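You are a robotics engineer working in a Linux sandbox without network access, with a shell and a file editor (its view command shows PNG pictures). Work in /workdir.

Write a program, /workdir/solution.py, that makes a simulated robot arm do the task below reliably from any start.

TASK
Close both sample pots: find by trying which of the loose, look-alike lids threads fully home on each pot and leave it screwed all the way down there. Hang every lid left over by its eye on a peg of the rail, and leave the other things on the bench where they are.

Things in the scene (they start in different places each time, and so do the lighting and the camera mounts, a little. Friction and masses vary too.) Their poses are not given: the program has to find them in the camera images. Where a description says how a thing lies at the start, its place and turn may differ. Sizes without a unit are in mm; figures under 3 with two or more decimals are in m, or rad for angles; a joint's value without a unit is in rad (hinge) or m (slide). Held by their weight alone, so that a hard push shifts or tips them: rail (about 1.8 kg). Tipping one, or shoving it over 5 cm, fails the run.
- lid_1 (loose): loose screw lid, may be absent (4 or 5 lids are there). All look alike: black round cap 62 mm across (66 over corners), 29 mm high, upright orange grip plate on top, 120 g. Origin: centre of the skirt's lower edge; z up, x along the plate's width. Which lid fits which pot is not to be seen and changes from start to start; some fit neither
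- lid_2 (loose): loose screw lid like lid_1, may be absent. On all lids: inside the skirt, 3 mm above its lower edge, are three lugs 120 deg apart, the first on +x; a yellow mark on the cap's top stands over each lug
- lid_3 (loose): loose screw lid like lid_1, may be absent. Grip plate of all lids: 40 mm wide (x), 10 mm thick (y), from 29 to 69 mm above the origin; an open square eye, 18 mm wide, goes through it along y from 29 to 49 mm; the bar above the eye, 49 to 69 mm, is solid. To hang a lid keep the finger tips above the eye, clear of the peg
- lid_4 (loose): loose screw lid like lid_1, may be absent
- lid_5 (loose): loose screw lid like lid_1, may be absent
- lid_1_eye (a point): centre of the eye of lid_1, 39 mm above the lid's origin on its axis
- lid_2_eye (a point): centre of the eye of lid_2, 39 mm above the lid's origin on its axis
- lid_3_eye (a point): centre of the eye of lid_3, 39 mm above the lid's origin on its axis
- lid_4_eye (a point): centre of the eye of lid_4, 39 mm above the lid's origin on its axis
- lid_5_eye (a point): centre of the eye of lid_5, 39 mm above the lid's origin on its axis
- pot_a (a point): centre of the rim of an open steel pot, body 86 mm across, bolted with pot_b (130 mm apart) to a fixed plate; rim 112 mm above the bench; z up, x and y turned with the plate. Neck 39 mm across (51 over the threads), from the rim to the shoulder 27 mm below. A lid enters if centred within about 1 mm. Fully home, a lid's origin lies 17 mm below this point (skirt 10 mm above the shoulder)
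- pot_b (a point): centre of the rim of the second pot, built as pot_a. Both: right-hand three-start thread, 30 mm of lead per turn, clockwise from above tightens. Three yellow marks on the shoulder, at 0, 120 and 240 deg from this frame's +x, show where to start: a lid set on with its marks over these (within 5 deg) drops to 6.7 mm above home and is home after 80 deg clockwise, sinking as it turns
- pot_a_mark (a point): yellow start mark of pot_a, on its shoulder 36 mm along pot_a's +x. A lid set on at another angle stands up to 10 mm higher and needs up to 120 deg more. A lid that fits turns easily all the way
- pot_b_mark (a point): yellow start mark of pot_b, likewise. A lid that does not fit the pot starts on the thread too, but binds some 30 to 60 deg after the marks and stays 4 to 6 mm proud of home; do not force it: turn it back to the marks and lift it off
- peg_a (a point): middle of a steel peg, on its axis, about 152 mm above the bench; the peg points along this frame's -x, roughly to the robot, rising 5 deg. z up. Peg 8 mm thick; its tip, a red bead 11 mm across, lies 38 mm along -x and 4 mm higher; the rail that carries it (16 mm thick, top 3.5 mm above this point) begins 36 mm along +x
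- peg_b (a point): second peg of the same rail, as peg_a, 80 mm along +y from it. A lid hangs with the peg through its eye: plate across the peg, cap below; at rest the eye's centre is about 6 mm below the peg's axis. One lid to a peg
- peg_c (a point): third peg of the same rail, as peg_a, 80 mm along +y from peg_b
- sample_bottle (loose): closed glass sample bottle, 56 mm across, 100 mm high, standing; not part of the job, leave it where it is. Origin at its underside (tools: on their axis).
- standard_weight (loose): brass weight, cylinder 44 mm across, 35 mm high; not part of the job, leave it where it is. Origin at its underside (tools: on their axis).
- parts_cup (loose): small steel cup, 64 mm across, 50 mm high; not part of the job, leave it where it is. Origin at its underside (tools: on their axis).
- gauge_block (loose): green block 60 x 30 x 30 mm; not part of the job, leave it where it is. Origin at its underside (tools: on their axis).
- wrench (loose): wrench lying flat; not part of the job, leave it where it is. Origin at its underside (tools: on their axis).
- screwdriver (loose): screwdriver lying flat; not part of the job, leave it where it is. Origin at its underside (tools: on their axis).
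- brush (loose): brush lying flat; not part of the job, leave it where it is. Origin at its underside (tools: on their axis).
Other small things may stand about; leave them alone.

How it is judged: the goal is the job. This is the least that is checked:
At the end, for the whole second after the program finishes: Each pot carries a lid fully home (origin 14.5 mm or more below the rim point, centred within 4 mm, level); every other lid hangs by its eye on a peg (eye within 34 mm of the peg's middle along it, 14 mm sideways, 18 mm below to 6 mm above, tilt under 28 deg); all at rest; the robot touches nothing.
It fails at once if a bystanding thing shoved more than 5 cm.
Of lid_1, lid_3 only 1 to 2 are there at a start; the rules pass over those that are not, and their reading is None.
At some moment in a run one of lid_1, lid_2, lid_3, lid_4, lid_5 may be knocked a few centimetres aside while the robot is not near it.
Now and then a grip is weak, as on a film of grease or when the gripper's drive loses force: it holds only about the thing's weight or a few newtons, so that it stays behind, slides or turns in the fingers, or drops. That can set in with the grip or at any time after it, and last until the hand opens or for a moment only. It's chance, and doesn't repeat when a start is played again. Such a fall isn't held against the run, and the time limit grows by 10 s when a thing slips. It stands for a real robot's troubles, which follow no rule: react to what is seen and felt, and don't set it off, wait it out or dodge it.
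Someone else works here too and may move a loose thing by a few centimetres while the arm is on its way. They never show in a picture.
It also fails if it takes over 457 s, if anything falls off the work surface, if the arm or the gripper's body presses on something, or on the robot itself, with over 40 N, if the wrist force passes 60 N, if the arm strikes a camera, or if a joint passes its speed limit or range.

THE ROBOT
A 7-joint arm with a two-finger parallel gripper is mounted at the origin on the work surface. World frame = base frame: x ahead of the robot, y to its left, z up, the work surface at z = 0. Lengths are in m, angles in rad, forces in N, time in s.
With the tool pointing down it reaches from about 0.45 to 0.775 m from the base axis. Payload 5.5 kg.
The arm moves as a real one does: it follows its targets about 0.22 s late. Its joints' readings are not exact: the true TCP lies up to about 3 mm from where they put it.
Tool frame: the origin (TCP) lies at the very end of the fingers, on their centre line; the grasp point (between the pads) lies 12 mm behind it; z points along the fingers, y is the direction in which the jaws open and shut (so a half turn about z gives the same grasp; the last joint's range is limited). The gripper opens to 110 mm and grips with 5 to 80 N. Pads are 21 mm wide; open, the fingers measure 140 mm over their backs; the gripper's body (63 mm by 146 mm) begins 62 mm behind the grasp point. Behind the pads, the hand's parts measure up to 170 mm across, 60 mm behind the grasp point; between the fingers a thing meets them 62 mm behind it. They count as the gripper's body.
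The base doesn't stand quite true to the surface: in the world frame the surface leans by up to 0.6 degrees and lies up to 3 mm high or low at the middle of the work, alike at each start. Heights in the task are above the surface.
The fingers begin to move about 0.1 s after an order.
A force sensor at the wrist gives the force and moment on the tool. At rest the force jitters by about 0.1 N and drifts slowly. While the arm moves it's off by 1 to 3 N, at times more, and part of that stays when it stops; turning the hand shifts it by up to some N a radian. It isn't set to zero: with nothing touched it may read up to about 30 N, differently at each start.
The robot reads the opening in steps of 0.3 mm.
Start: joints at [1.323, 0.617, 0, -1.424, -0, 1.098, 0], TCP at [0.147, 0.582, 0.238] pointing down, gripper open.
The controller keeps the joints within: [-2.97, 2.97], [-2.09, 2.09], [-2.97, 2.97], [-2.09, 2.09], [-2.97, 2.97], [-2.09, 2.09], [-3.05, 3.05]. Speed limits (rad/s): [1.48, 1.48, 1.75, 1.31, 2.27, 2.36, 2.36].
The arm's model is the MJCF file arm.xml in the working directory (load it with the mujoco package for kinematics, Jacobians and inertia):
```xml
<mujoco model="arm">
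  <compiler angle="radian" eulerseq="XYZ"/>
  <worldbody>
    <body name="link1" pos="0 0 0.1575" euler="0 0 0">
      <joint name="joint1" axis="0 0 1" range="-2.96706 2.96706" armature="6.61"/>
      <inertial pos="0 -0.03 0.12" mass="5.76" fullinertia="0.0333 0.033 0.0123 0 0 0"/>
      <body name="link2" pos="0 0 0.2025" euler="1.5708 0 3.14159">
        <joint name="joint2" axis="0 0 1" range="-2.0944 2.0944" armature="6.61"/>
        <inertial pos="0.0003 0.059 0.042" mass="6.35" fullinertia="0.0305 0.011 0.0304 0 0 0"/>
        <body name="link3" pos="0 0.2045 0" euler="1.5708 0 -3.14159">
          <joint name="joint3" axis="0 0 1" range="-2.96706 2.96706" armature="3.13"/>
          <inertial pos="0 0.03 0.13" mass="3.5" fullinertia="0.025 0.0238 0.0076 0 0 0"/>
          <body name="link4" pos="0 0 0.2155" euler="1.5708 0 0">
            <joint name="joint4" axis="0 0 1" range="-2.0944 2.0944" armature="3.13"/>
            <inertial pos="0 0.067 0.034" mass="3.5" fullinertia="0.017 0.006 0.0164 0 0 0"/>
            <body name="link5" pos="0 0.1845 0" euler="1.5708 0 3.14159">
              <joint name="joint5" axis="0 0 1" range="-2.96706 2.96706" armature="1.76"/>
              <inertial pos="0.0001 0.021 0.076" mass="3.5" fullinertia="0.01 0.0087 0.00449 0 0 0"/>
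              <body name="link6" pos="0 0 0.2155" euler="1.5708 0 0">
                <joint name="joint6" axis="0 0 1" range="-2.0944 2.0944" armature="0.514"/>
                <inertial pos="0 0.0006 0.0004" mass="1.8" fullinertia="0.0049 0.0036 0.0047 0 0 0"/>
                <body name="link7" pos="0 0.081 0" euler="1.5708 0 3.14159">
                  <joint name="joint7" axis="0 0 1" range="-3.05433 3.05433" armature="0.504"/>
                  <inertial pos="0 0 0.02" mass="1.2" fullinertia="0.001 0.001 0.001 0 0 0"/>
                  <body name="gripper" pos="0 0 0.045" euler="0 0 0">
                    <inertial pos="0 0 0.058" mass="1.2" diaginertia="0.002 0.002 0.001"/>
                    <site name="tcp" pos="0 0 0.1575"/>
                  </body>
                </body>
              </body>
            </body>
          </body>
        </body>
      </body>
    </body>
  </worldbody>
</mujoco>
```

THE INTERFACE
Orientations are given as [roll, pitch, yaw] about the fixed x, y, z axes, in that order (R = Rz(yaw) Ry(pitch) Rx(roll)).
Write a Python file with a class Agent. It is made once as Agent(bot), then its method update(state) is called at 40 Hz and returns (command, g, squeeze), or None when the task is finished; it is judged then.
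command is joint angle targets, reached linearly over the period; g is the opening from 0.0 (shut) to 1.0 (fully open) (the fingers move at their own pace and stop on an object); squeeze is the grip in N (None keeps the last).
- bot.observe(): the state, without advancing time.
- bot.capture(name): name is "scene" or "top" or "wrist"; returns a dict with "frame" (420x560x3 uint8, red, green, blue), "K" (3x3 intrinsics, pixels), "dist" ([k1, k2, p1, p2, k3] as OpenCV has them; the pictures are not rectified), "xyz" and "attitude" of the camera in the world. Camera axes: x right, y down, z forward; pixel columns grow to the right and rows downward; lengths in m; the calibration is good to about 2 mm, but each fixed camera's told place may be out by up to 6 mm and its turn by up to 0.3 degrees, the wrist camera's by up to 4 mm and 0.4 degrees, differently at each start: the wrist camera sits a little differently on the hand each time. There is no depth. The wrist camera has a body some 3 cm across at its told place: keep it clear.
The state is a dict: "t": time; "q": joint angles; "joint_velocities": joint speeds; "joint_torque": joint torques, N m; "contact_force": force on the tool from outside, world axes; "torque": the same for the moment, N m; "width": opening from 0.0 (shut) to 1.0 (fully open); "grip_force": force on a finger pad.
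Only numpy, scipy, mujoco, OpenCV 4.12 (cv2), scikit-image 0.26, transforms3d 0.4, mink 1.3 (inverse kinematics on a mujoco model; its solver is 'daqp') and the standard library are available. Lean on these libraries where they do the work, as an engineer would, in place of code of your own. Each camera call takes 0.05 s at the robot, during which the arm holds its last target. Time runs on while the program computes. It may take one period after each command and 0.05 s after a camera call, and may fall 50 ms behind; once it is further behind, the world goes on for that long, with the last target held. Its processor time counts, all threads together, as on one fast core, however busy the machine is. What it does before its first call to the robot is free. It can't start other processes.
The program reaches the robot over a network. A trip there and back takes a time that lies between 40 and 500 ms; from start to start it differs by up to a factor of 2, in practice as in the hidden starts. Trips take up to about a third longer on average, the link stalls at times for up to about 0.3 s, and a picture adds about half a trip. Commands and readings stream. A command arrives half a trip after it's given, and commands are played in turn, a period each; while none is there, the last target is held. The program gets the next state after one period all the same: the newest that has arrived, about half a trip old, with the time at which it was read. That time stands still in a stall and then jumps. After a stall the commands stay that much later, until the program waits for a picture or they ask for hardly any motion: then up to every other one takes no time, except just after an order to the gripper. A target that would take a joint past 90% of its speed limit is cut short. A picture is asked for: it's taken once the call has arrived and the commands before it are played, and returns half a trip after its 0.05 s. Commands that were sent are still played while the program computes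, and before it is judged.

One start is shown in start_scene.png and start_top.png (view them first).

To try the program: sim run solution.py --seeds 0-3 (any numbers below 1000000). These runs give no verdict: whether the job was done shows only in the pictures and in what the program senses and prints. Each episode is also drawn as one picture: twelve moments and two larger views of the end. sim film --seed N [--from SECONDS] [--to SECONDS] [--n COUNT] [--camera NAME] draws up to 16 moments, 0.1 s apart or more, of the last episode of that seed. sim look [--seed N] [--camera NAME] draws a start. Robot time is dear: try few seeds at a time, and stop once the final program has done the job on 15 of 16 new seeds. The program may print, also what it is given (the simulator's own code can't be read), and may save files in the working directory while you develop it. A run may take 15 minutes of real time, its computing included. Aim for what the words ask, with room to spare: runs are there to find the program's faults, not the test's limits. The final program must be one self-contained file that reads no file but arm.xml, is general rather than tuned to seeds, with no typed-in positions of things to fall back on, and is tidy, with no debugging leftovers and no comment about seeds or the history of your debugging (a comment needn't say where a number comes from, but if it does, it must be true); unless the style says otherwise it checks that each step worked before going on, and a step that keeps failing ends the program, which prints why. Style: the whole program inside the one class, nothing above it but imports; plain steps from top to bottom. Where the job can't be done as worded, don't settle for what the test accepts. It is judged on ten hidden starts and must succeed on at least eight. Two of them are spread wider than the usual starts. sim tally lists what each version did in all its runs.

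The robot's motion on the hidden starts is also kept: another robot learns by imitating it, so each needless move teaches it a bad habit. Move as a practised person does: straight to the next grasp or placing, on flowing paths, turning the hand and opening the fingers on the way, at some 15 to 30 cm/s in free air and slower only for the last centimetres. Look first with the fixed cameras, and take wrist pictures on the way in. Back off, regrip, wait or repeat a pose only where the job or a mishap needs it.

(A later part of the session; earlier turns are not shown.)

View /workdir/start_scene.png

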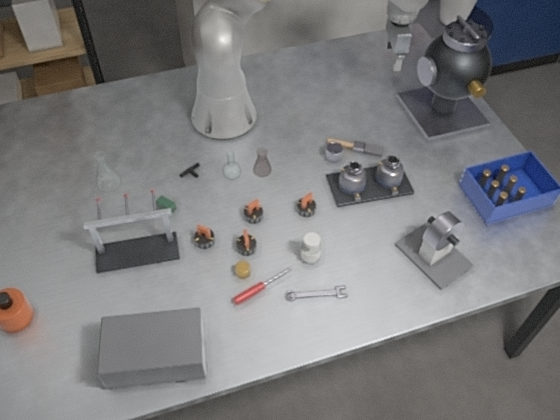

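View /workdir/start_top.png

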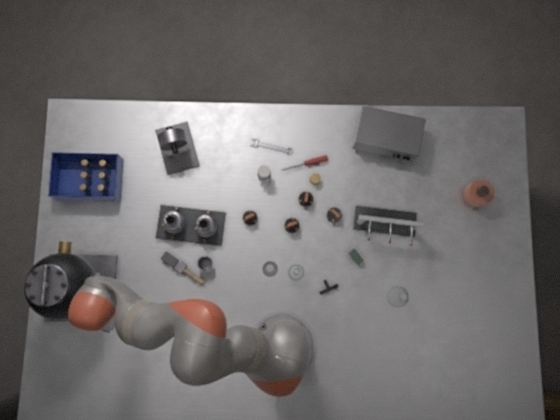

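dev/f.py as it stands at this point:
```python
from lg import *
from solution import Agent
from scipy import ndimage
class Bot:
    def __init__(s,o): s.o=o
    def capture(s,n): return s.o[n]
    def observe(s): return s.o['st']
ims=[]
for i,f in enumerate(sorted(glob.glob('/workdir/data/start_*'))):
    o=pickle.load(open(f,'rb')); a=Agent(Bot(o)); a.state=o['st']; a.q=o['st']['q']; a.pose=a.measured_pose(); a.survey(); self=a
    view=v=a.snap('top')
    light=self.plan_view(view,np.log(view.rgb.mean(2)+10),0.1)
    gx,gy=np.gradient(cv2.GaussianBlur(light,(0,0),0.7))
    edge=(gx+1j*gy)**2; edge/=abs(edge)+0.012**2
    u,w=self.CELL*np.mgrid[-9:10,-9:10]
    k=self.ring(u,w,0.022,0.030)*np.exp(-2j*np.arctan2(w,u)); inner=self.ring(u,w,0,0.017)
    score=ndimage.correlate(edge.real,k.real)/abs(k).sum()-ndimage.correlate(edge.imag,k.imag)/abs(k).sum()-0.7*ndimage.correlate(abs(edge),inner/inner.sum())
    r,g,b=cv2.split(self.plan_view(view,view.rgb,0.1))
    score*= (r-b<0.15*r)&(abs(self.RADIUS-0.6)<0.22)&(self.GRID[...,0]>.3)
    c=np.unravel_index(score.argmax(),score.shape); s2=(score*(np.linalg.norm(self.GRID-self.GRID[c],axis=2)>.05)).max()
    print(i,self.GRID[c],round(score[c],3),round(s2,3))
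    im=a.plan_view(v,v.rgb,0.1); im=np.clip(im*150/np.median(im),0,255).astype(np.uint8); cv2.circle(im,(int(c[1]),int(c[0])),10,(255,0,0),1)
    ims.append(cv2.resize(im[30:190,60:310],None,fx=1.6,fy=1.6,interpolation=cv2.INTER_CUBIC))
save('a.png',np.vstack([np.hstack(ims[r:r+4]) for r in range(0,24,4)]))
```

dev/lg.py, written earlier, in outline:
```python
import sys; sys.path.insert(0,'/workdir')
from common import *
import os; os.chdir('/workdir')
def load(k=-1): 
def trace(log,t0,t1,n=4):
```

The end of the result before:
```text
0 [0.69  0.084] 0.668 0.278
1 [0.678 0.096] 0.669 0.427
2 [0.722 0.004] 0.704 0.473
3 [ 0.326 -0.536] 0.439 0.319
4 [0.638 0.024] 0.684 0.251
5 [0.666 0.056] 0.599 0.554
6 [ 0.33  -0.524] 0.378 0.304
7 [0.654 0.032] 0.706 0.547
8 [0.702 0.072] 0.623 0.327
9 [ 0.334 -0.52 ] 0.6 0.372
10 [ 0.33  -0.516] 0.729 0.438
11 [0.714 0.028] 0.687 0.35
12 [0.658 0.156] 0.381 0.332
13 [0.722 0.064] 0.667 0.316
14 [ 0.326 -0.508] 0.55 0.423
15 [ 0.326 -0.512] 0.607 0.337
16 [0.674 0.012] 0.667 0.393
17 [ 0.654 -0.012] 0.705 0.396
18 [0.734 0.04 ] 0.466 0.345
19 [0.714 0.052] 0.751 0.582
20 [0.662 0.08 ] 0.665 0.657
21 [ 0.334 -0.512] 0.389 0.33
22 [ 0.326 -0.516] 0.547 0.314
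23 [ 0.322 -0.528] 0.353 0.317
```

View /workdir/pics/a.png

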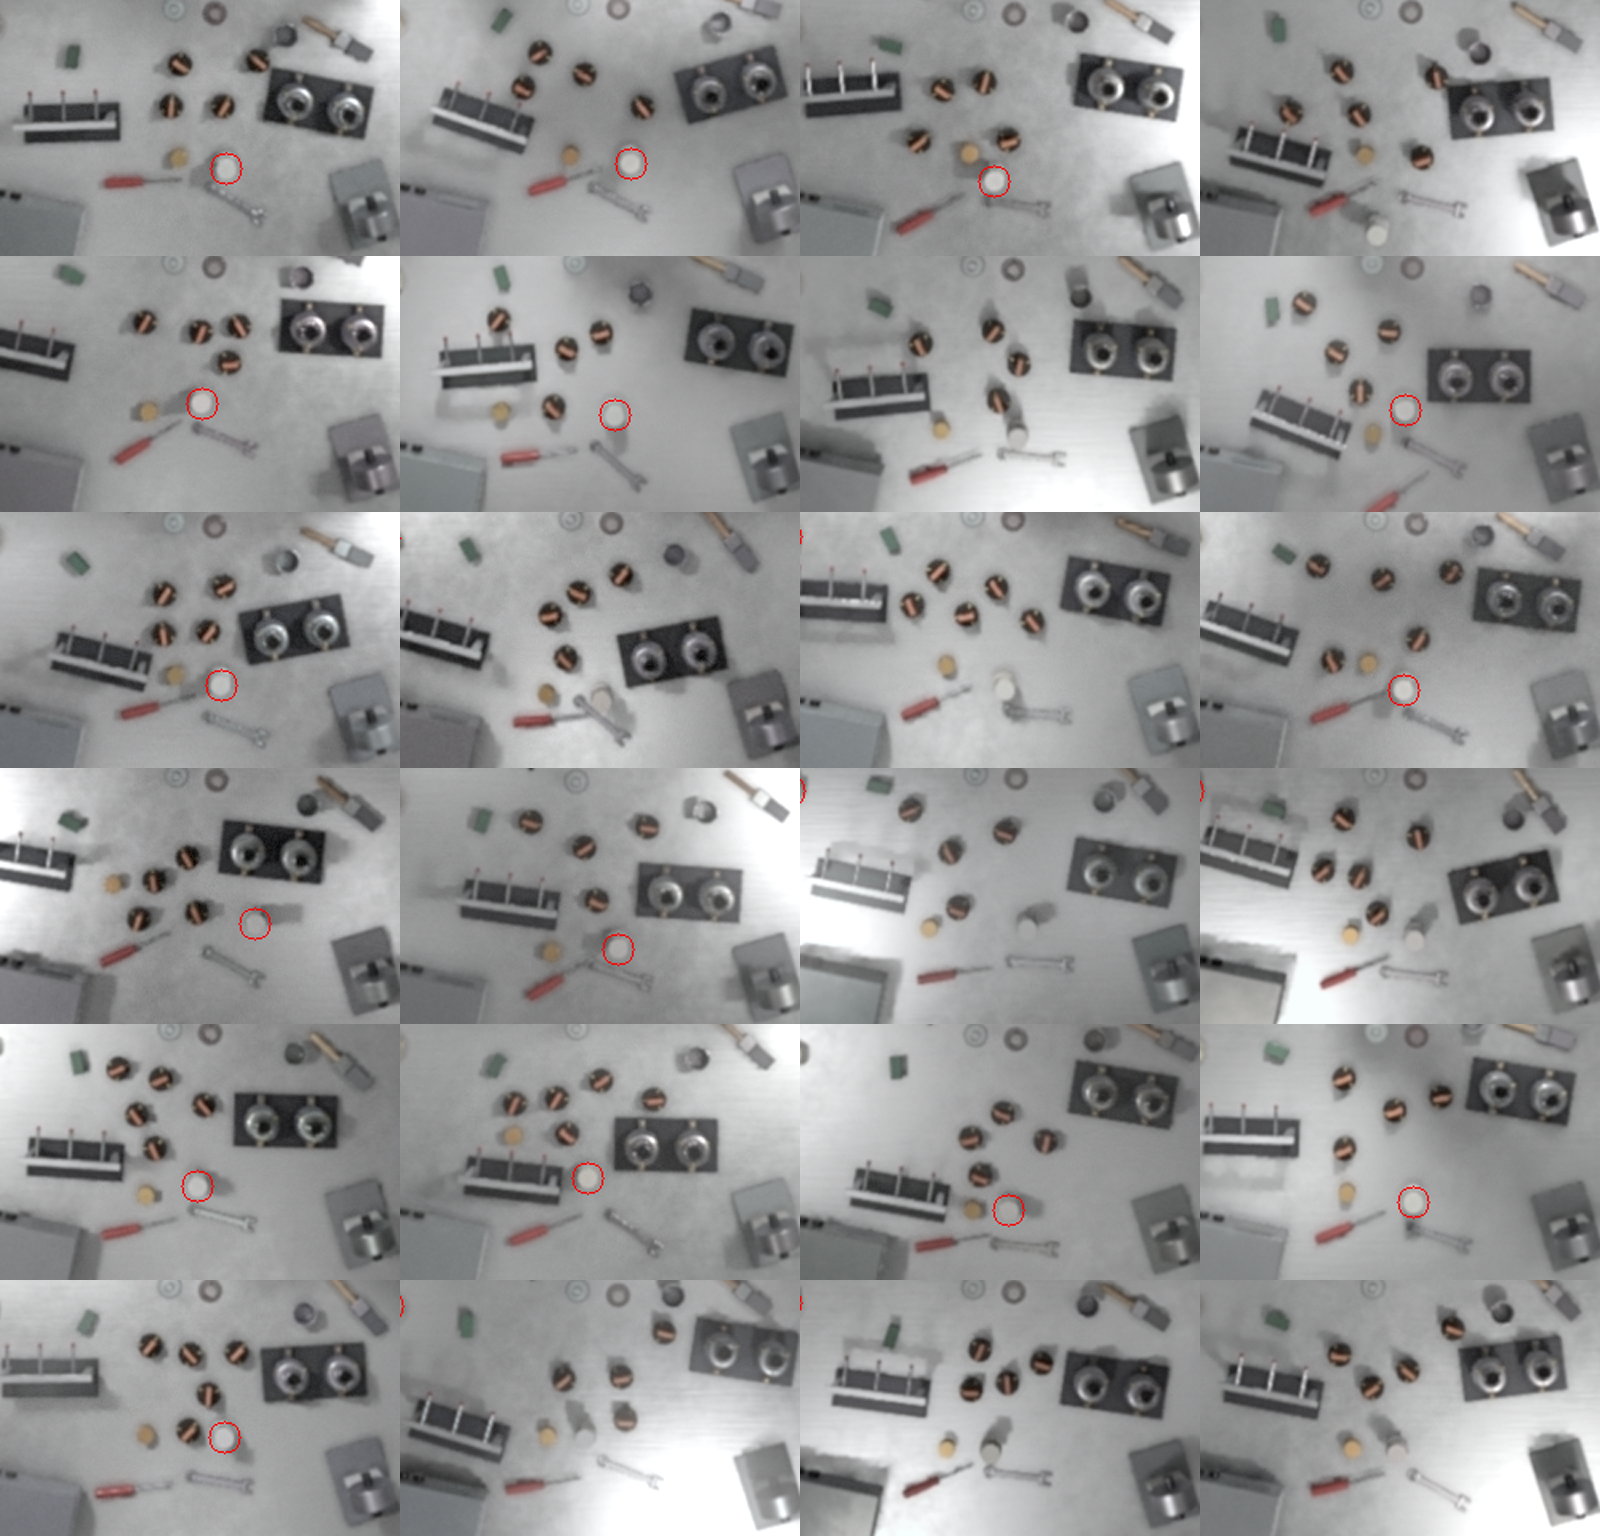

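```bash
cd /workdir/dev && python - <<'E'
s=open('f.py').read()
i=s.index("    c=np.unr"); j=s.index("    ims.app")
s=s[:i]+'''    score*=np.any([np.linalg.norm(self.GRID-l.frame[:2,3],axis=2)<0.2 for l in a.lids],axis=0)
    cs=np.argwhere((score==ndimage.maximum_filter(score,15))&(score>0.2))
    print(i,[(self.GRID[tuple(c)],round(float(score[tuple(c)]),2)) for c in cs])
    im=a.plan_view(v,v.rgb,0.1); im=np.clip(im*150/np.median(im),0,255).astype(np.uint8)
    for c in cs: cv2.circle(im,(int(c[1]),int(c[0])),10,(255,0,0) if score[tuple(c)]>.27 else (0,0,255),1)
'''+s[j:]
open('f.py','w').write(s)
E
python f.py
```

View /workdir/pics/a.png

```text
0 [(array([0.69 , 0.084]), 0.67)]
1 [(array([0.678, 0.096]), 0.67)]
2 [(array([0.722, 0.004]), 0.7), (array([0.734, 0.12 ]), 0.21)]
3 [(array([ 0.342, -0.288]), 0.32), (array([0.366, 0.188]), 0.28), (array([0.414, 0.156]), 0.22), (array([0.53, 0.1 ]), 0.28), (array([ 0.618, -0.44 ]), 0.25), (array([0.718, 0.048]), 0.26)]
4 [(array([0.418, 0.188]), 0.25), (array([0.638, 0.024]), 0.68)]
5 [(array([ 0.458, -0.172]), 0.28), (array([0.666, 0.056]), 0.6), (array([ 0.694, -0.148]), 0.26), (array([ 0.698, -0.184]), 0.2), (array([ 0.714, -0.268]), 0.21)]
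6 [(array([ 0.394, -0.28 ]), 0.29), (array([ 0.522, -0.252]), 0.21), (array([0.73, 0.12]), 0.21)]
7 [(array([ 0.626, -0.144]), 0.21), (array([ 0.65 , -0.272]), 0.36), (array([0.654, 0.032]), 0.71), (array([ 0.678, -0.192]), 0.27), (array([ 0.79 , -0.192]), 0.31)]
8 [(array([0.702, 0.072]), 0.62), (array([ 0.734, -0.2  ]), 0.21)]
9 [(array([0.374, 0.204]), 0.37), (array([ 0.61 , -0.224]), 0.22), (array([ 0.702, -0.056]), 0.21), (array([0.742, 0.02 ]), 0.37)]
10 [(array([0.714, 0.032]), 0.44), (array([0.73 , 0.104]), 0.28)]
11 [(array([0.326, 0.224]), 0.27), (array([0.714, 0.028]), 0.69), (array([ 0.758, -0.028]), 0.26)]
12 [(array([0.658, 0.156]), 0.38)]
13 [(array([ 0.398, -0.28 ]), 0.32), (array([0.722, 0.064]), 0.67)]
14 [(array([ 0.438, -0.312]), 0.23), (array([0.674, 0.08 ]), 0.27)]
15 [(array([ 0.478, -0.324]), 0.21), (array([0.706, 0.052]), 0.34)]
16 [(array([ 0.362, -0.28 ]), 0.2), (array([0.674, 0.012]), 0.67)]
17 [(array([ 0.374, -0.244]), 0.28), (array([ 0.51 , -0.132]), 0.26), (array([ 0.654, -0.012]), 0.7)]
18 [(array([0.734, 0.04 ]), 0.47)]
19 [(array([0.318, 0.248]), 0.25), (array([ 0.342, -0.292]), 0.23)]
20 [(array([0.35, 0.28]), 0.21), (array([ 0.378, -0.26 ]), 0.24), (array([ 0.518, -0.188]), 0.2), (array([0.662, 0.08 ]), 0.66)]
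21 [(array([0.306, 0.308]), 0.2), (array([ 0.666, -0.016]), 0.21)]
22 [(array([0.33 , 0.236]), 0.27), (array([ 0.406, -0.2  ]), 0.31), (array([ 0.482, -0.236]), 0.2), (array([ 0.506, -0.12 ]), 0.31), (array([0.714, 0.048]), 0.28)]
23 [(array([0.366, 0.216]), 0.2), (array([ 0.37 , -0.288]), 0.32), (array([ 0.438, -0.2  ]), 0.25), (array([ 0.518, -0.124]), 0.21)]
```

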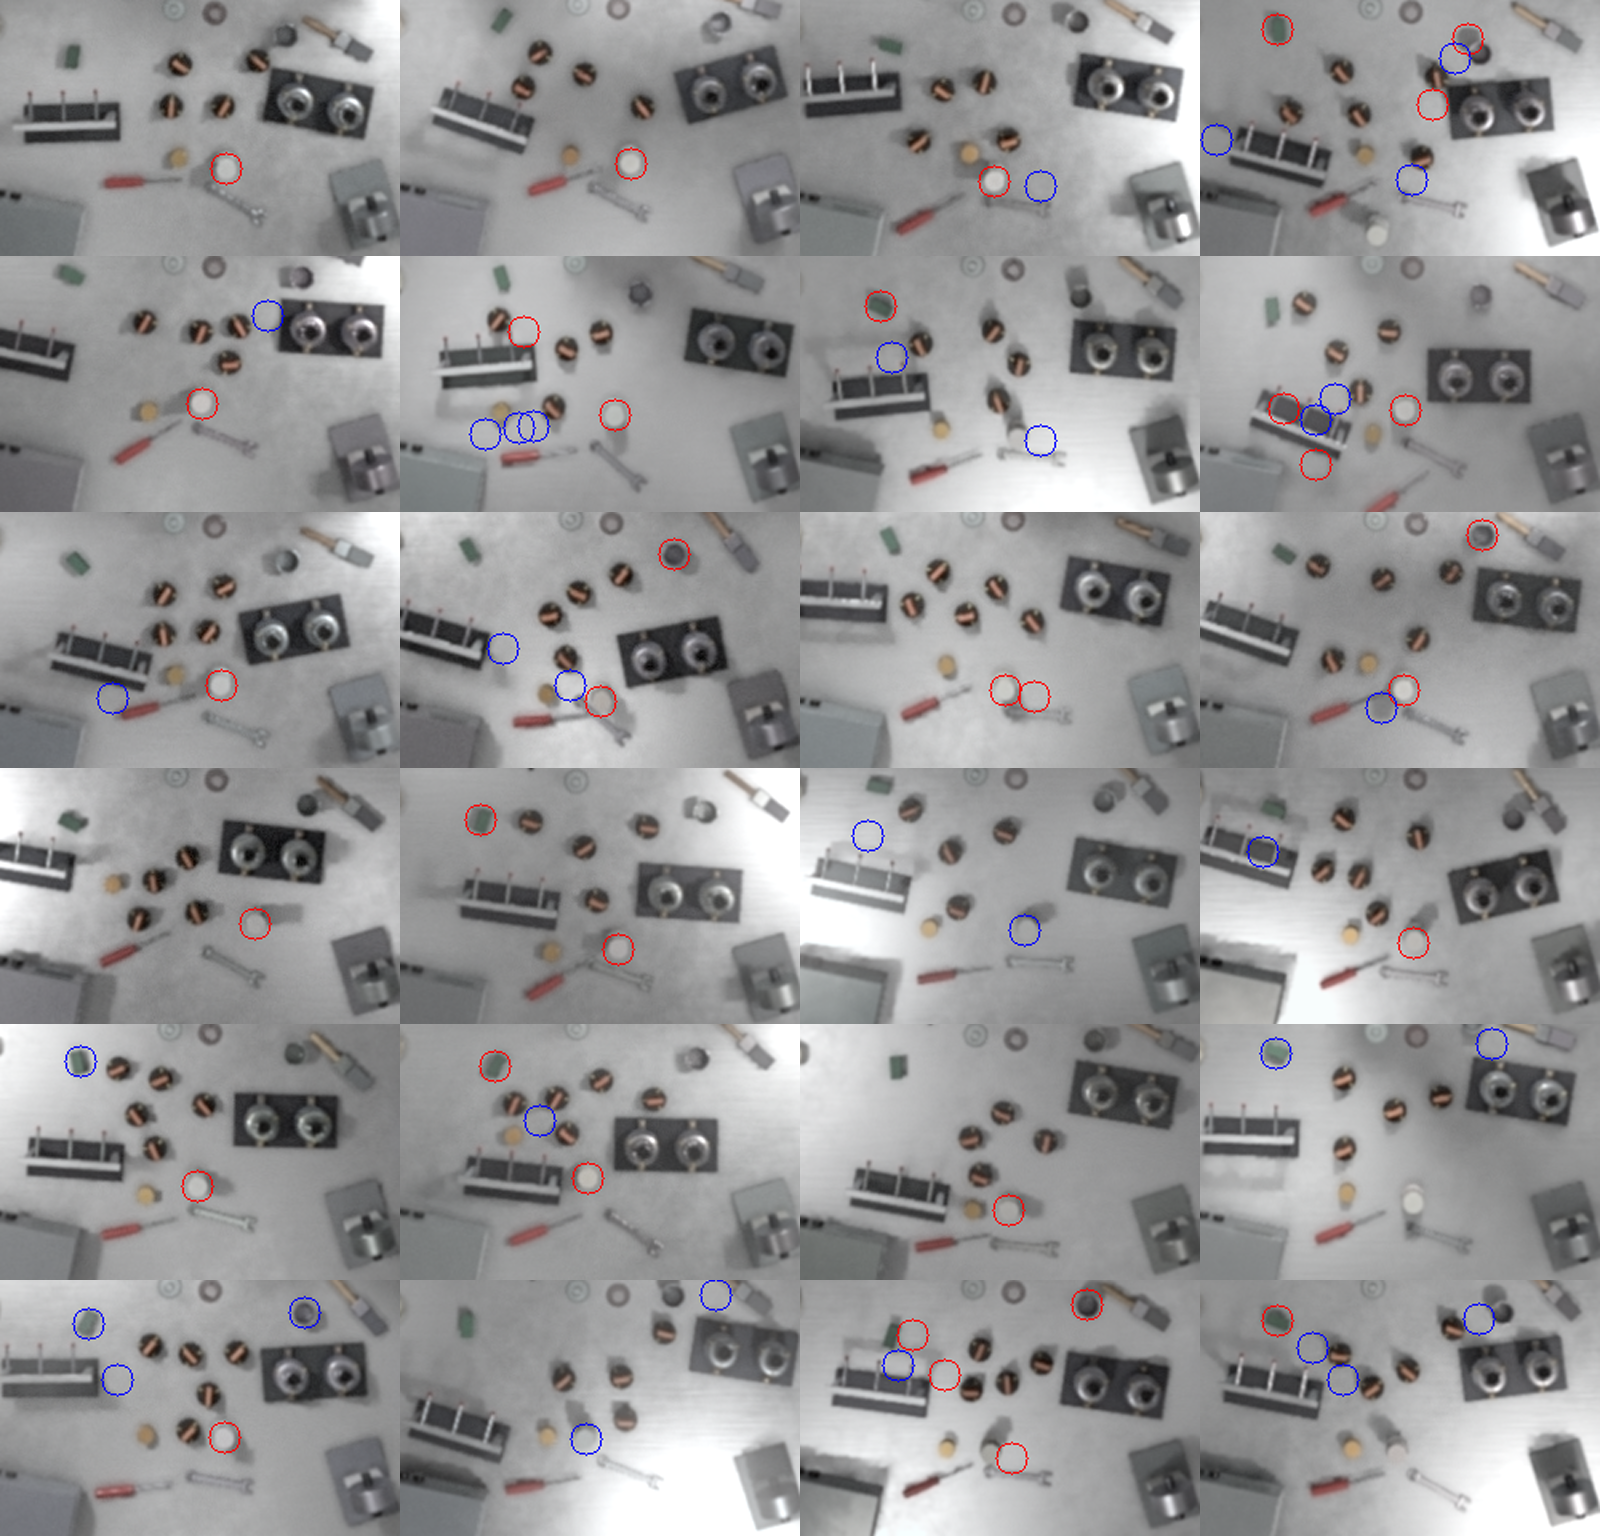

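```bash
cd /workdir && python -c "
import sys; sys.path.insert(0,'dev')
from lg import *
l,p=load('35a8'); print([(i,round(x[4],1),x[3][8:]) for i,x in enumerate(p[:12])])
ims=[cv2.resize(p[i][1]['frame'][160:370,220:420],None,fx=2.3,fy=2.3,interpolation=cv2.INTER_CUBIC) for i in (4,5,7,9)]
save('a.png',np.hstack(ims))
trace(l,11.5,20,6); print(); trace(l,30.5,34.5,4)
"
```

View /workdir/pics/a.png

```text
[(0, 0.3, 'survey'), (1, 0.6, 'survey'), (2, 3.7, 'look_at_pots'), (3, 5.6, 'pick/look_at'), (4, 10.1, 'put_away/bring_to'), (5, 19.8, 'put_away/bring_to'), (6, 24.7, 'pick/look_at'), (7, 28.6, 'put_away/bring_to'), (8, 37.5, 'pick/look_at'), (9, 42.9, 'put_away/bring_to'), (10, 54.4, 'put_away/hang'), (11, 58.4, 'put_away/hang')]
 11.65 cmd  -0.0  -0.0  22.1 a  0.0 | meas  -0.0  -0.2  27.1 a -0.0 | F   0.0   0.0   0.0 M  0.000  0.000  0.000 w 9.9 g 16 job/put_away/set_on/step
 11.79 cmd  -0.0  -0.0  21.0 a  0.0 | meas  -0.1  -0.1  25.2 a -0.0 | F  -0.1  -0.3  -0.1 M  0.001  0.003 -0.001 w 9.9 g 16 job/put_away/set_on/step
 11.93 cmd  -0.0  -0.0  19.8 a  0.0 | meas  -0.0  -0.0  24.5 a -0.0 | F  -0.1  -0.2   0.1 M -0.000  0.011 -0.006 w 9.9 g 16 job/put_away/set_on/step
 12.09 cmd  -0.0  -0.0  18.1 a  0.0 | meas  -0.0  -0.0  23.6 a  0.0 | F  -0.1  -0.3   0.2 M -0.008  0.010 -0.009 w 9.9 g 16 job/put_away/set_on/step
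 12.25 cmd  -0.0  -0.0  16.3 a  0.0 | meas  -0.0  -0.0  22.6 a  0.0 | F   0.2  -0.4   0.2 M  0.001  0.001 -0.010 w 9.9 g 16 job/put_away/set_on/step
 12.40 cmd  -0.0  -0.0  14.5 a  0.0 | meas  -0.0  -0.0  21.5 a  0.0 | F  -0.4  -0.3   0.2 M -0.001  0.014 -0.002 w 9.9 g 16 job/put_away/set_on/step
 12.53 cmd  -0.0  -0.0  12.7 a  0.0 | meas  -0.0  -0.0  20.5 a  0.0 | F  -0.3  -0.3   0.3 M -0.001  0.018 -0.003 w 9.9 g 16 job/put_away/set_on/step
 12.70 cmd  -0.0  -0.0  10.9 a  0.0 | meas  -0.0  -0.0  18.9 a  0.0 | F  -0.2   0.2   0.4 M  0.006  0.003  0.005 w 9.9 g 16 job/put_away/set_on/step
 12.84 cmd  -0.0  -0.0   9.6 a  0.0 | meas  -0.0  -0.0  17.3 a  0.0 | F  -0.1   0.2   0.3 M  0.013  0.007  0.003 w 9.9 g 16 job/put_away/set_on/step
 13.00 cmd  -0.0  -0.0   8.9 a  0.0 | meas  -0.0  -0.0  15.4 a  0.0 | F  -0.1   0.0   0.4 M -0.011  0.002 -0.006 w 9.9 g 16 job/put_away/set_on/step
 13.14 cmd  -0.0  -0.0   8.5 a  0.0 | meas   0.2  -0.1  13.8 a  0.0 | F   1.4  -2.1   3.2 M -0.506 -0.518 -0.018 w 9.9 g 16 job/put_away/set_on/step
 13.30 cmd  -0.0  -0.0   8.0 a  0.0 | meas   0.3  -0.2  11.9 a  0.0 | F   2.8  -2.7   1.5 M -0.620 -0.698 -0.005 w 9.9 g 16 job/put_away/set_on/step
 13.44 cmd  -0.0  -0.0   7.6 a  0.0 | meas   0.2  -0.2  10.4 a  0.0 | F   2.4  -2.6   0.6 M -0.572 -0.642 -0.003 w 9.9 g 16 job/put_away/set_on/step
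 13.60 cmd  -0.0  -0.0   7.1 a  0.0 | meas   0.2  -0.2   9.4 a  0.0 | F   1.8  -3.1   1.3 M -0.722 -0.470 -0.007 w 9.9 g 16 job/put_away/set_on/step
 13.75 cmd  -0.0  -0.0   6.7 a  0.0 | meas   0.2  -0.3   8.5 a  0.0 | F   1.4  -3.2   1.0 M -0.760 -0.413 -0.006 w 9.9 g 16 job/put_away/set_on/step
 13.90 cmd  -0.0  -0.0   6.2 a  0.0 | meas   0.1  -0.3   7.7 a  0.0 | F   1.3  -3.0   0.9 M -0.717 -0.403 -0.011 w 9.9 g 16 job/put_away/set_on/step
 14.05 cmd  -0.0  -0.0   5.8 a  0.0 | meas   0.1  -0.2   7.2 a  0.0 | F   1.3  -3.0   1.5 M -0.694 -0.366 -0.005 w 9.9 g 16 job/put_away/set_on/step
 14.17 cmd  -0.0  -0.0   7.2 a  0.7 | meas   0.1  -0.2   6.5 a  0.0 | F   0.3  -3.5   5.1 M -0.720 -0.182 -0.003 w 9.9 g 16 job/put_away/screw_down/step
 14.35 cmd   0.0   0.0   6.9 a  4.9 | meas   0.2  -0.1   6.2 a  0.0 | F  -1.8  -4.0  11.7 M -0.754  0.207 -0.007 w 9.9 g 16 job/put_away/screw_down/step
 14.50 cmd   0.0   0.0   6.5 a  9.1 | meas   0.2  -0.1   5.9 a  0.0 | F  -3.9  -3.9  17.3 M -0.684  0.582 -0.022 w 9.9 g 16 job/put_away/screw_down/step
 14.65 cmd   0.0   0.0   6.2 a 13.3 | meas   0.2  -0.1   6.4 a  1.2 | F   0.4  -2.1   1.6 M -0.453 -0.274  0.010 w 9.9 g 16 job/put_away/screw_down/step
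 14.77 cmd   0.0   0.0   5.8 a 17.5 | meas   0.1  -0.2   6.7 a  3.6 | F   1.0  -1.9   0.2 M -0.432 -0.257  0.003 w 9.9 g 16 job/put_away/screw_down/step
 14.92 cmd   0.0   0.0   5.5 a 21.7 | meas   0.0  -0.1   6.6 a  7.4 | F   0.8  -1.1   1.0 M -0.306 -0.164  0.002 w 9.9 g 16 job/put_away/screw_down/step
 15.09 cmd   0.0   0.0   5.1 a 25.9 | meas  -0.0  -0.1   6.2 a 12.1 | F   0.2  -0.4   1.0 M -0.060  0.009  0.009 w 9.9 g 16 job/put_away/screw_down/step
 15.22 cmd   0.0   0.0   4.8 a 30.1 | meas  -0.0  -0.1   6.0 a 15.5 | F   0.4  -1.1   0.1 M -0.229 -0.054  0.009 w 9.9 g 16 job/put_away/screw_down/step
 15.39 cmd   0.0   0.0   4.4 a 34.3 | meas  -0.0  -0.2   5.5 a 20.2 | F   0.3  -2.2   0.5 M -0.483 -0.032  0.019 w 9.9 g 16 job/put_away/screw_down/step
 15.54 cmd   0.0   0.0   4.1 a 38.5 | meas  -0.1  -0.2   5.2 a 24.2 | F  -0.6  -2.2   0.4 M -0.525  0.035  0.025 w 9.9 g 16 job/put_away/screw_down/step
 15.70 cmd   0.0   0.0   3.7 a 42.7 | meas  -0.0  -0.2   4.9 a 28.4 | F  -0.3  -2.5   3.0 M -0.523  0.193  0.035 w 9.9 g 16 job/put_away/screw_down/step
 15.84 cmd   0.0   0.0   5.0 a 45.5 | meas  -0.0  -0.1   4.7 a 32.3 | F  -2.0  -2.2   8.6 M -0.502  0.485  0.056 w 9.9 g 16 job/put_away/screw_down/step
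 15.98 cmd   0.0   0.0   5.0 a 47.6 | meas   0.0  -0.1   4.5 a 36.3 | F  -3.5  -3.0  13.6 M -0.499  0.751  0.091 w 9.9 g 16 job/put_away/screw_down/step
 16.15 cmd   0.0   0.0   5.0 a 49.7 | meas   0.0  -0.0   4.3 a 40.9 | F  -4.2  -2.8  15.1 M -0.597  0.934  0.153 w 9.9 g 16 job/put_away/screw_down/step
 16.29 cmd   0.0   0.0   5.0 a 51.8 | meas  -0.2  -0.1   4.6 a 44.0 | F  -2.7  -2.2   2.1 M -0.534  0.450  0.184 w 9.9 g 16 job/put_away/screw_down/step
 16.45 cmd   0.0   0.0   5.0 a 53.9 | meas  -0.3  -0.2   4.7 a 46.6 | F  -2.0  -2.1  -2.2 M -0.536  0.338  0.228 w 9.9 g 16 job/put_away/screw_down/step
 16.60 cmd  -0.0   0.0   5.0 a 55.6 | meas  -0.4  -0.2   4.7 a 48.8 | F  -2.9  -1.7  -3.7 M -0.494  0.399  0.272 w 9.9 g 16 job/put_away/lift_off/step
 16.73 cmd   0.0   0.0   5.0 a 53.4 | meas  -0.4  -0.2   4.7 a 50.5 | F  -2.7  -1.2  -4.9 M -0.458  0.449  0.324 w 9.9 g 16 job/put_away/lift_off/step
 16.90 cmd   0.0   0.0   5.0 a 47.2 | meas  -0.6  -0.2   4.6 a 53.0 | F  -3.8  -0.9  -5.7 M -0.319  0.627  0.422 w 10.1 g 16 job/put_away/lift_off/step
 17.04 cmd   0.0   0.0   5.0 a 37.8 | meas  -0.6  -0.1   4.6 a 54.6 | F  -4.2  -0.3  -6.7 M -0.189  0.736  0.435 w 10.1 g 16 job/put_away/lift_off/step
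 17.20 cmd   0.0   0.0   5.5 a 26.9 | meas  -0.7  -0.2   4.5 a 53.2 | F  -4.2  -0.7  -6.6 M -0.349  0.748  0.143 w 9.9 g 16 job/put_away/lift_off/step
 17.35 cmd   0.0   0.0   6.4 a 16.1 | meas  -0.4  -0.2   4.7 a 48.0 | F  -2.2  -1.9  -2.2 M -0.501  0.395 -0.034 w 9.9 g 16 job/put_away/lift_off/step
 17.49 cmd   0.0   0.0   7.1 a  7.2 | meas  -0.1  -0.2   4.9 a 40.2 | F  -0.7  -1.9  -0.8 M -0.305  0.097 -0.004 w 9.9 g 16 job/put_away/lift_off/step
 17.63 cmd   0.0  -0.0   7.6 a  1.5 | meas  -0.2  -0.1   5.2 a 30.6 | F  -0.7  -1.7  -1.1 M -0.269  0.263  0.020 w 9.9 g 16 job/put_away/lift_off/step
 17.80 cmd   0.0  -0.0   7.7 a  0.0 | meas  -0.1  -0.2   6.1 a 19.0 | F  -0.1  -0.9  -0.3 M -0.217  0.077  0.012 w 9.9 g 16 job/put_away/lift_off/wait
 17.95 cmd   0.0   0.0   7.7 a  0.0 | meas  -0.0  -0.1   6.8 a  9.9 | F   0.4  -0.5   0.3 M -0.160  0.052  0.013 w 9.9 g 16 job/put_away/lift_off/move/step
 18.10 cmd  -0.0  -0.0   8.6 a -0.0 | meas  -0.0  -0.2   7.3 a  3.8 | F   0.4  -1.6  -0.5 M -0.379 -0.075 -0.008 w 9.9 g 16 job/put_away/lift_off/move/step
 18.23 cmd  -0.0  -0.0  12.2 a -0.0 | meas   0.0  -0.2   7.5 a  1.2 | F   0.1  -1.9   0.3 M -0.407 -0.115 -0.015 w 9.9 g 16 job/put_away/lift_off/move/step
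 18.38 cmd  -0.0  -0.0  19.7 a  0.0 | meas   0.0  -0.2   7.7 a  0.3 | F   0.5  -1.9  -0.2 M -0.433 -0.192 -0.010 w 9.9 g 16 job/put_away/lift_off/move/step
 18.54 cmd  -0.0  -0.0  33.2 a  0.0 | meas   0.0  -0.2   8.6 a  0.1 | F   0.8  -1.7  -0.6 M -0.384 -0.278 -0.014 w 9.9 g 16 job/put_away/lift_off/move/step
 18.70 cmd  -0.0  -0.0  43.4 a  0.0 | meas   0.1  -0.2  11.8 a  0.0 | F   1.1  -1.4  -0.6 M -0.326 -0.362 -0.008 w 9.9 g 16 job/put_away/lift_off/move/step
 18.83 cmd   0.0   0.0  45.0 a  0.0 | meas  -0.1  -0.0  17.6 a  0.0 | F   0.5   0.1   0.2 M -0.003  0.015  0.001 w 9.9 g 16 job/put_away/bring_to/travel/move/step
 19.00 cmd   0.6   7.6  45.0 a  0.0 | meas  -0.0   0.0  30.1 a  0.0 | F   0.0  -0.4  -0.1 M -0.001  0.018 -0.006 w 9.9 g 16 job/put_away/bring_to/travel/move/step
 19.15 cmd   2.7  31.2  45.0 a  0.0 | meas   0.1   0.0  39.8 a -0.0 | F   0.4  -0.7   0.6 M  0.001  0.009 -0.001 w 9.9 g 30 job/put_away/bring_to/travel/move/step
 19.30 cmd   3.3  38.8  45.0 a  0.0 | meas   0.1   0.4  43.7 a  0.0 | F  -0.1  -0.9   0.2 M -0.055  0.016  0.001 w 9.9 g 30 job/put_away/bring_to/travel/move/step
 19.87 cmd   3.4  36.1  44.9 a  0.0 | meas   3.2  37.7  44.9 a -0.0 | F   0.1   0.2   0.0 M  0.015  0.003 -0.004 w 9.9 g 30 job/let_go/travel/move/step

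 30.50 cmd  -0.0  -0.0  20.3 a  0.0 | meas  -0.0  -0.1  23.8 a -0.0 | F   0.0   0.0   0.0 M  0.000  0.000  0.000 w 9.9 g 16 job/put_away/set_on/step
 30.61 cmd  -0.0  -0.0  19.3 a  0.0 | meas  -0.0  -0.0  23.0 a -0.0 | F  -0.0  -0.0  -0.2 M -0.012  0.003  0.004 w 9.9 g 16 job/put_away/set_on/step
 30.71 cmd  -0.0  -0.0  18.1 a  0.0 | meas  -0.0  -0.0  22.3 a  0.0 | F  -0.2   0.2  -0.3 M -0.001  0.009  0.004 w 9.9 g 16 job/put_away/set_on/step
 30.77 cmd  -0.0  -0.0  16.9 a  0.0 | meas  -0.0  -0.0  21.8 a  0.0 | F  -0.5   0.0  -0.4 M -0.007  0.015 -0.006 w 9.9 g 16 job/put_away/set_on/step
 30.90 cmd  -0.0  -0.0  15.7 a  0.0 | meas  -0.0  -0.0  20.9 a  0.0 | F   0.1  -0.1  -0.4 M -0.017  0.005  0.008 w 9.9 g 16 job/put_away/set_on/step
 31.01 cmd  -0.0  -0.0  14.5 a  0.0 | meas  -0.0  -0.0  20.0 a  0.0 | F   0.0  -0.2  -0.4 M -0.013  0.006  0.002 w 9.9 g 16 job/put_away/set_on/step
 31.11 cmd  -0.0  -0.0  13.3 a  0.0 | meas  -0.0  -0.0  19.0 a  0.0 | F   0.2  -0.3  -0.5 M -0.017 -0.002 -0.001 w 9.9 g 16 job/put_away/set_on/step
 31.19 cmd  -0.0  -0.0  12.1 a  0.0 | meas  -0.0  -0.0  18.0 a  0.0 | F   0.3  -0.5  -0.4 M -0.021 -0.007 -0.002 w 9.9 g 16 job/put_away/set_on/step
 31.30 cmd  -0.0  -0.0  10.9 a  0.0 | meas  -0.0  -0.0  16.8 a  0.0 | F  -0.0  -0.0  -0.1 M -0.011 -0.000 -0.004 w 9.9 g 16 job/put_away/set_on/step
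 31.39 cmd  -0.0  -0.0   9.9 a  0.0 | meas  -0.0  -0.0  15.7 a  0.0 | F  -0.1  -0.1   0.1 M -0.024  0.005  0.003 w 9.9 g 16 job/put_away/set_on/step
 31.51 cmd  -0.0  -0.0   9.3 a  0.0 | meas  -0.0  -0.0  14.3 a  0.0 | F  -0.1  -0.3  -0.4 M -0.017  0.007 -0.001 w 9.9 g 16 job/put_away/set_on/step
 31.60 cmd  -0.0  -0.0   8.9 a  0.0 | meas  -0.0  -0.0  13.2 a  0.0 | F   0.0  -0.5  -0.2 M -0.027 -0.013 -0.008 w 9.9 g 16 job/put_away/set_on/step
 31.71 cmd  -0.0  -0.0   8.6 a  0.0 | meas  -0.0  -0.0  11.9 a  0.0 | F   0.1  -0.1  -0.1 M -0.009 -0.004 -0.003 w 9.9 g 16 job/put_away/set_on/step
 31.80 cmd  -0.0  -0.0   8.3 a  0.0 | meas  -0.0  -0.0  10.9 a  0.0 | F  -0.0   0.0  -0.4 M -0.010 -0.002  0.011 w 9.9 g 16 job/put_away/set_on/step
 31.89 cmd  -0.0  -0.0   8.0 a  0.0 | meas  -0.0  -0.0  10.1 a  0.0 | F  -0.2  -0.0  -0.5 M -0.012  0.003 -0.007 w 9.9 g 16 job/put_away/set_on/step
 32.01 cmd  -0.0  -0.0   7.7 a  0.0 | meas  -0.0  -0.0   9.3 a  0.0 | F  -0.3  -0.3  -0.2 M -0.023  0.007 -0.001 w 9.9 g 16 job/put_away/set_on/step
 32.11 cmd  -0.0  -0.0   7.4 a  0.0 | meas  -0.0  -0.0   8.9 a  0.0 | F  -0.1  -0.1   0.2 M -0.018 -0.001 -0.010 w 9.9 g 16 job/put_away/set_on/step
 32.20 cmd  -0.0  -0.0   7.1 a  0.0 | meas  -0.0  -0.0   8.6 a  0.0 | F  -0.0  -0.2   1.1 M -0.011  0.014  0.007 w 9.9 g 16 job/put_away/set_on/step
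 32.30 cmd  -0.0  -0.0   6.8 a  0.0 | meas  -0.0  -0.0   8.3 a  0.0 | F  -0.2  -0.1   1.8 M -0.046  0.007 -0.004 w 9.9 g 16 job/put_away/set_on/step
 32.39 cmd  -0.0  -0.0   6.5 a  0.0 | meas   0.0   0.0   8.1 a  0.0 | F  -0.2  -0.3   2.9 M -0.023  0.054 -0.009 w 9.9 g 16 job/put_away/set_on/step
 32.51 cmd  -0.0  -0.0   6.2 a  0.0 | meas   0.0   0.0   7.7 a  0.0 | F  -0.5  -0.1   2.7 M -0.026  0.063 -0.014 w 9.9 g 16 job/put_away/set_on/step
 32.61 cmd  -0.0  -0.0   5.9 a  0.0 | meas   0.0   0.0   7.4 a  0.0 | F  -0.5  -0.2   2.8 M -0.022  0.066 -0.006 w 9.9 g 16 job/put_away/set_on/step
 32.70 cmd  -0.0  -0.0   5.6 a  0.0 | meas   0.0   0.0   7.1 a  0.0 | F  -0.3  -0.2   2.9 M -0.019  0.059 -0.003 w 9.9 g 16 job/put_away/set_on/step
 32.81 cmd  -0.0  -0.0   5.3 a  0.0 | meas   0.0   0.0   6.8 a  0.0 | F  -0.2  -0.3   2.6 M -0.016  0.051 -0.009 w 9.9 g 16 job/put_away/set_on/step
 32.90 cmd  -0.0  -0.0   5.0 a  0.0 | meas   0.0   0.0   6.5 a  0.0 | F  -0.4  -0.2   2.6 M -0.024  0.062 -0.007 w 9.9 g 16 job/put_away/set_on/step
 33.01 cmd  -0.0  -0.0   4.7 a  0.0 | meas   0.0   0.0   6.2 a  0.0 | F  -0.2  -0.2   2.5 M -0.006  0.060 -0.004 w 9.9 g 16 job/put_away/set_on/step
 33.10 cmd  -0.0  -0.0   4.4 a  0.0 | meas   0.0   0.0   6.0 a -0.0 | F  -0.3  -0.3   2.6 M -0.012  0.063 -0.007 w 9.9 g 16 job/put_away/set_on/step
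 33.21 cmd  -0.0  -0.0   4.1 a  0.0 | meas   0.0   0.0   5.6 a  0.0 | F  -0.3  -0.2   2.8 M -0.015  0.055 -0.003 w 9.9 g 16 job/put_away/set_on/step
 33.27 cmd  -0.0  -0.0   3.8 a  0.0 | meas   0.0   0.0   5.4 a -0.0 | F   0.1  -0.3   2.8 M -0.003  0.040 -0.003 w 9.9 g 16 job/put_away/set_on/step
 33.40 cmd  -0.0  -0.0   3.5 a  0.0 | meas   0.0   0.0   5.1 a -0.0 | F   0.2  -0.2   2.7 M -0.012  0.050  0.004 w 9.9 g 16 job/put_away/set_on/step
 33.48 cmd  -0.0  -0.0   3.2 a  0.0 | meas   0.0   0.0   4.8 a -0.0 | F   0.0  -0.2   2.7 M -0.006  0.047 -0.003 w 9.9 g 16 job/put_away/set_on/step
 33.61 cmd  -0.0  -0.0   2.9 a  0.0 | meas   0.0   0.0   4.4 a -0.0 | F   0.0  -0.4   2.5 M -0.010  0.049 -0.010 w 9.9 g 16 job/put_away/set_on/step
 33.71 cmd  -0.0  -0.0   2.6 a  0.0 | meas   0.0   0.0   4.1 a -0.0 | F  -0.2  -0.4   2.6 M -0.007  0.047 -0.008 w 9.9 g 16 job/put_away/set_on/step
 33.81 cmd  -0.0  -0.0   2.3 a  0.0 | meas   0.0   0.0   3.8 a  0.0 | F  -0.2  -0.5   2.8 M -0.012  0.054 -0.009 w 9.9 g 16 job/put_away/set_on/step
 33.89 cmd  -0.0  -0.0   2.0 a  0.0 | meas   0.0   0.0   3.6 a  0.0 | F  -0.3  -0.6   2.6 M -0.021  0.046 -0.010 w 9.9 g 16 job/put_away/set_on/step
 33.99 cmd   0.0  -0.0   2.0 a  0.0 | meas   0.0   0.0   3.3 a  0.0 | F  -0.2  -0.4   2.5 M -0.010  0.042 -0.007 w 9.9 g 16 job/put_away/set_on/step
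 34.11  | F  -0.2  -0.3   2.9 M -0.004  0.038 -0.005 w 9.9 g 16 job/let_go/release/wait
 34.21  | F  -0.3  -0.4   2.9 M -0.005  0.046 -0.000 w 9.9 g 16 job/let_go/release/move/step
 34.31  | F  -0.2  -0.4   2.5 M  0.001  0.042 -0.002 w 9.9 g 16 job/let_go/release/move/step
 34.38  | F  -0.3  -0.4   2.6 M -0.004  0.044 -0.011 w 9.9 g 16 job/let_go/release/move/step
```

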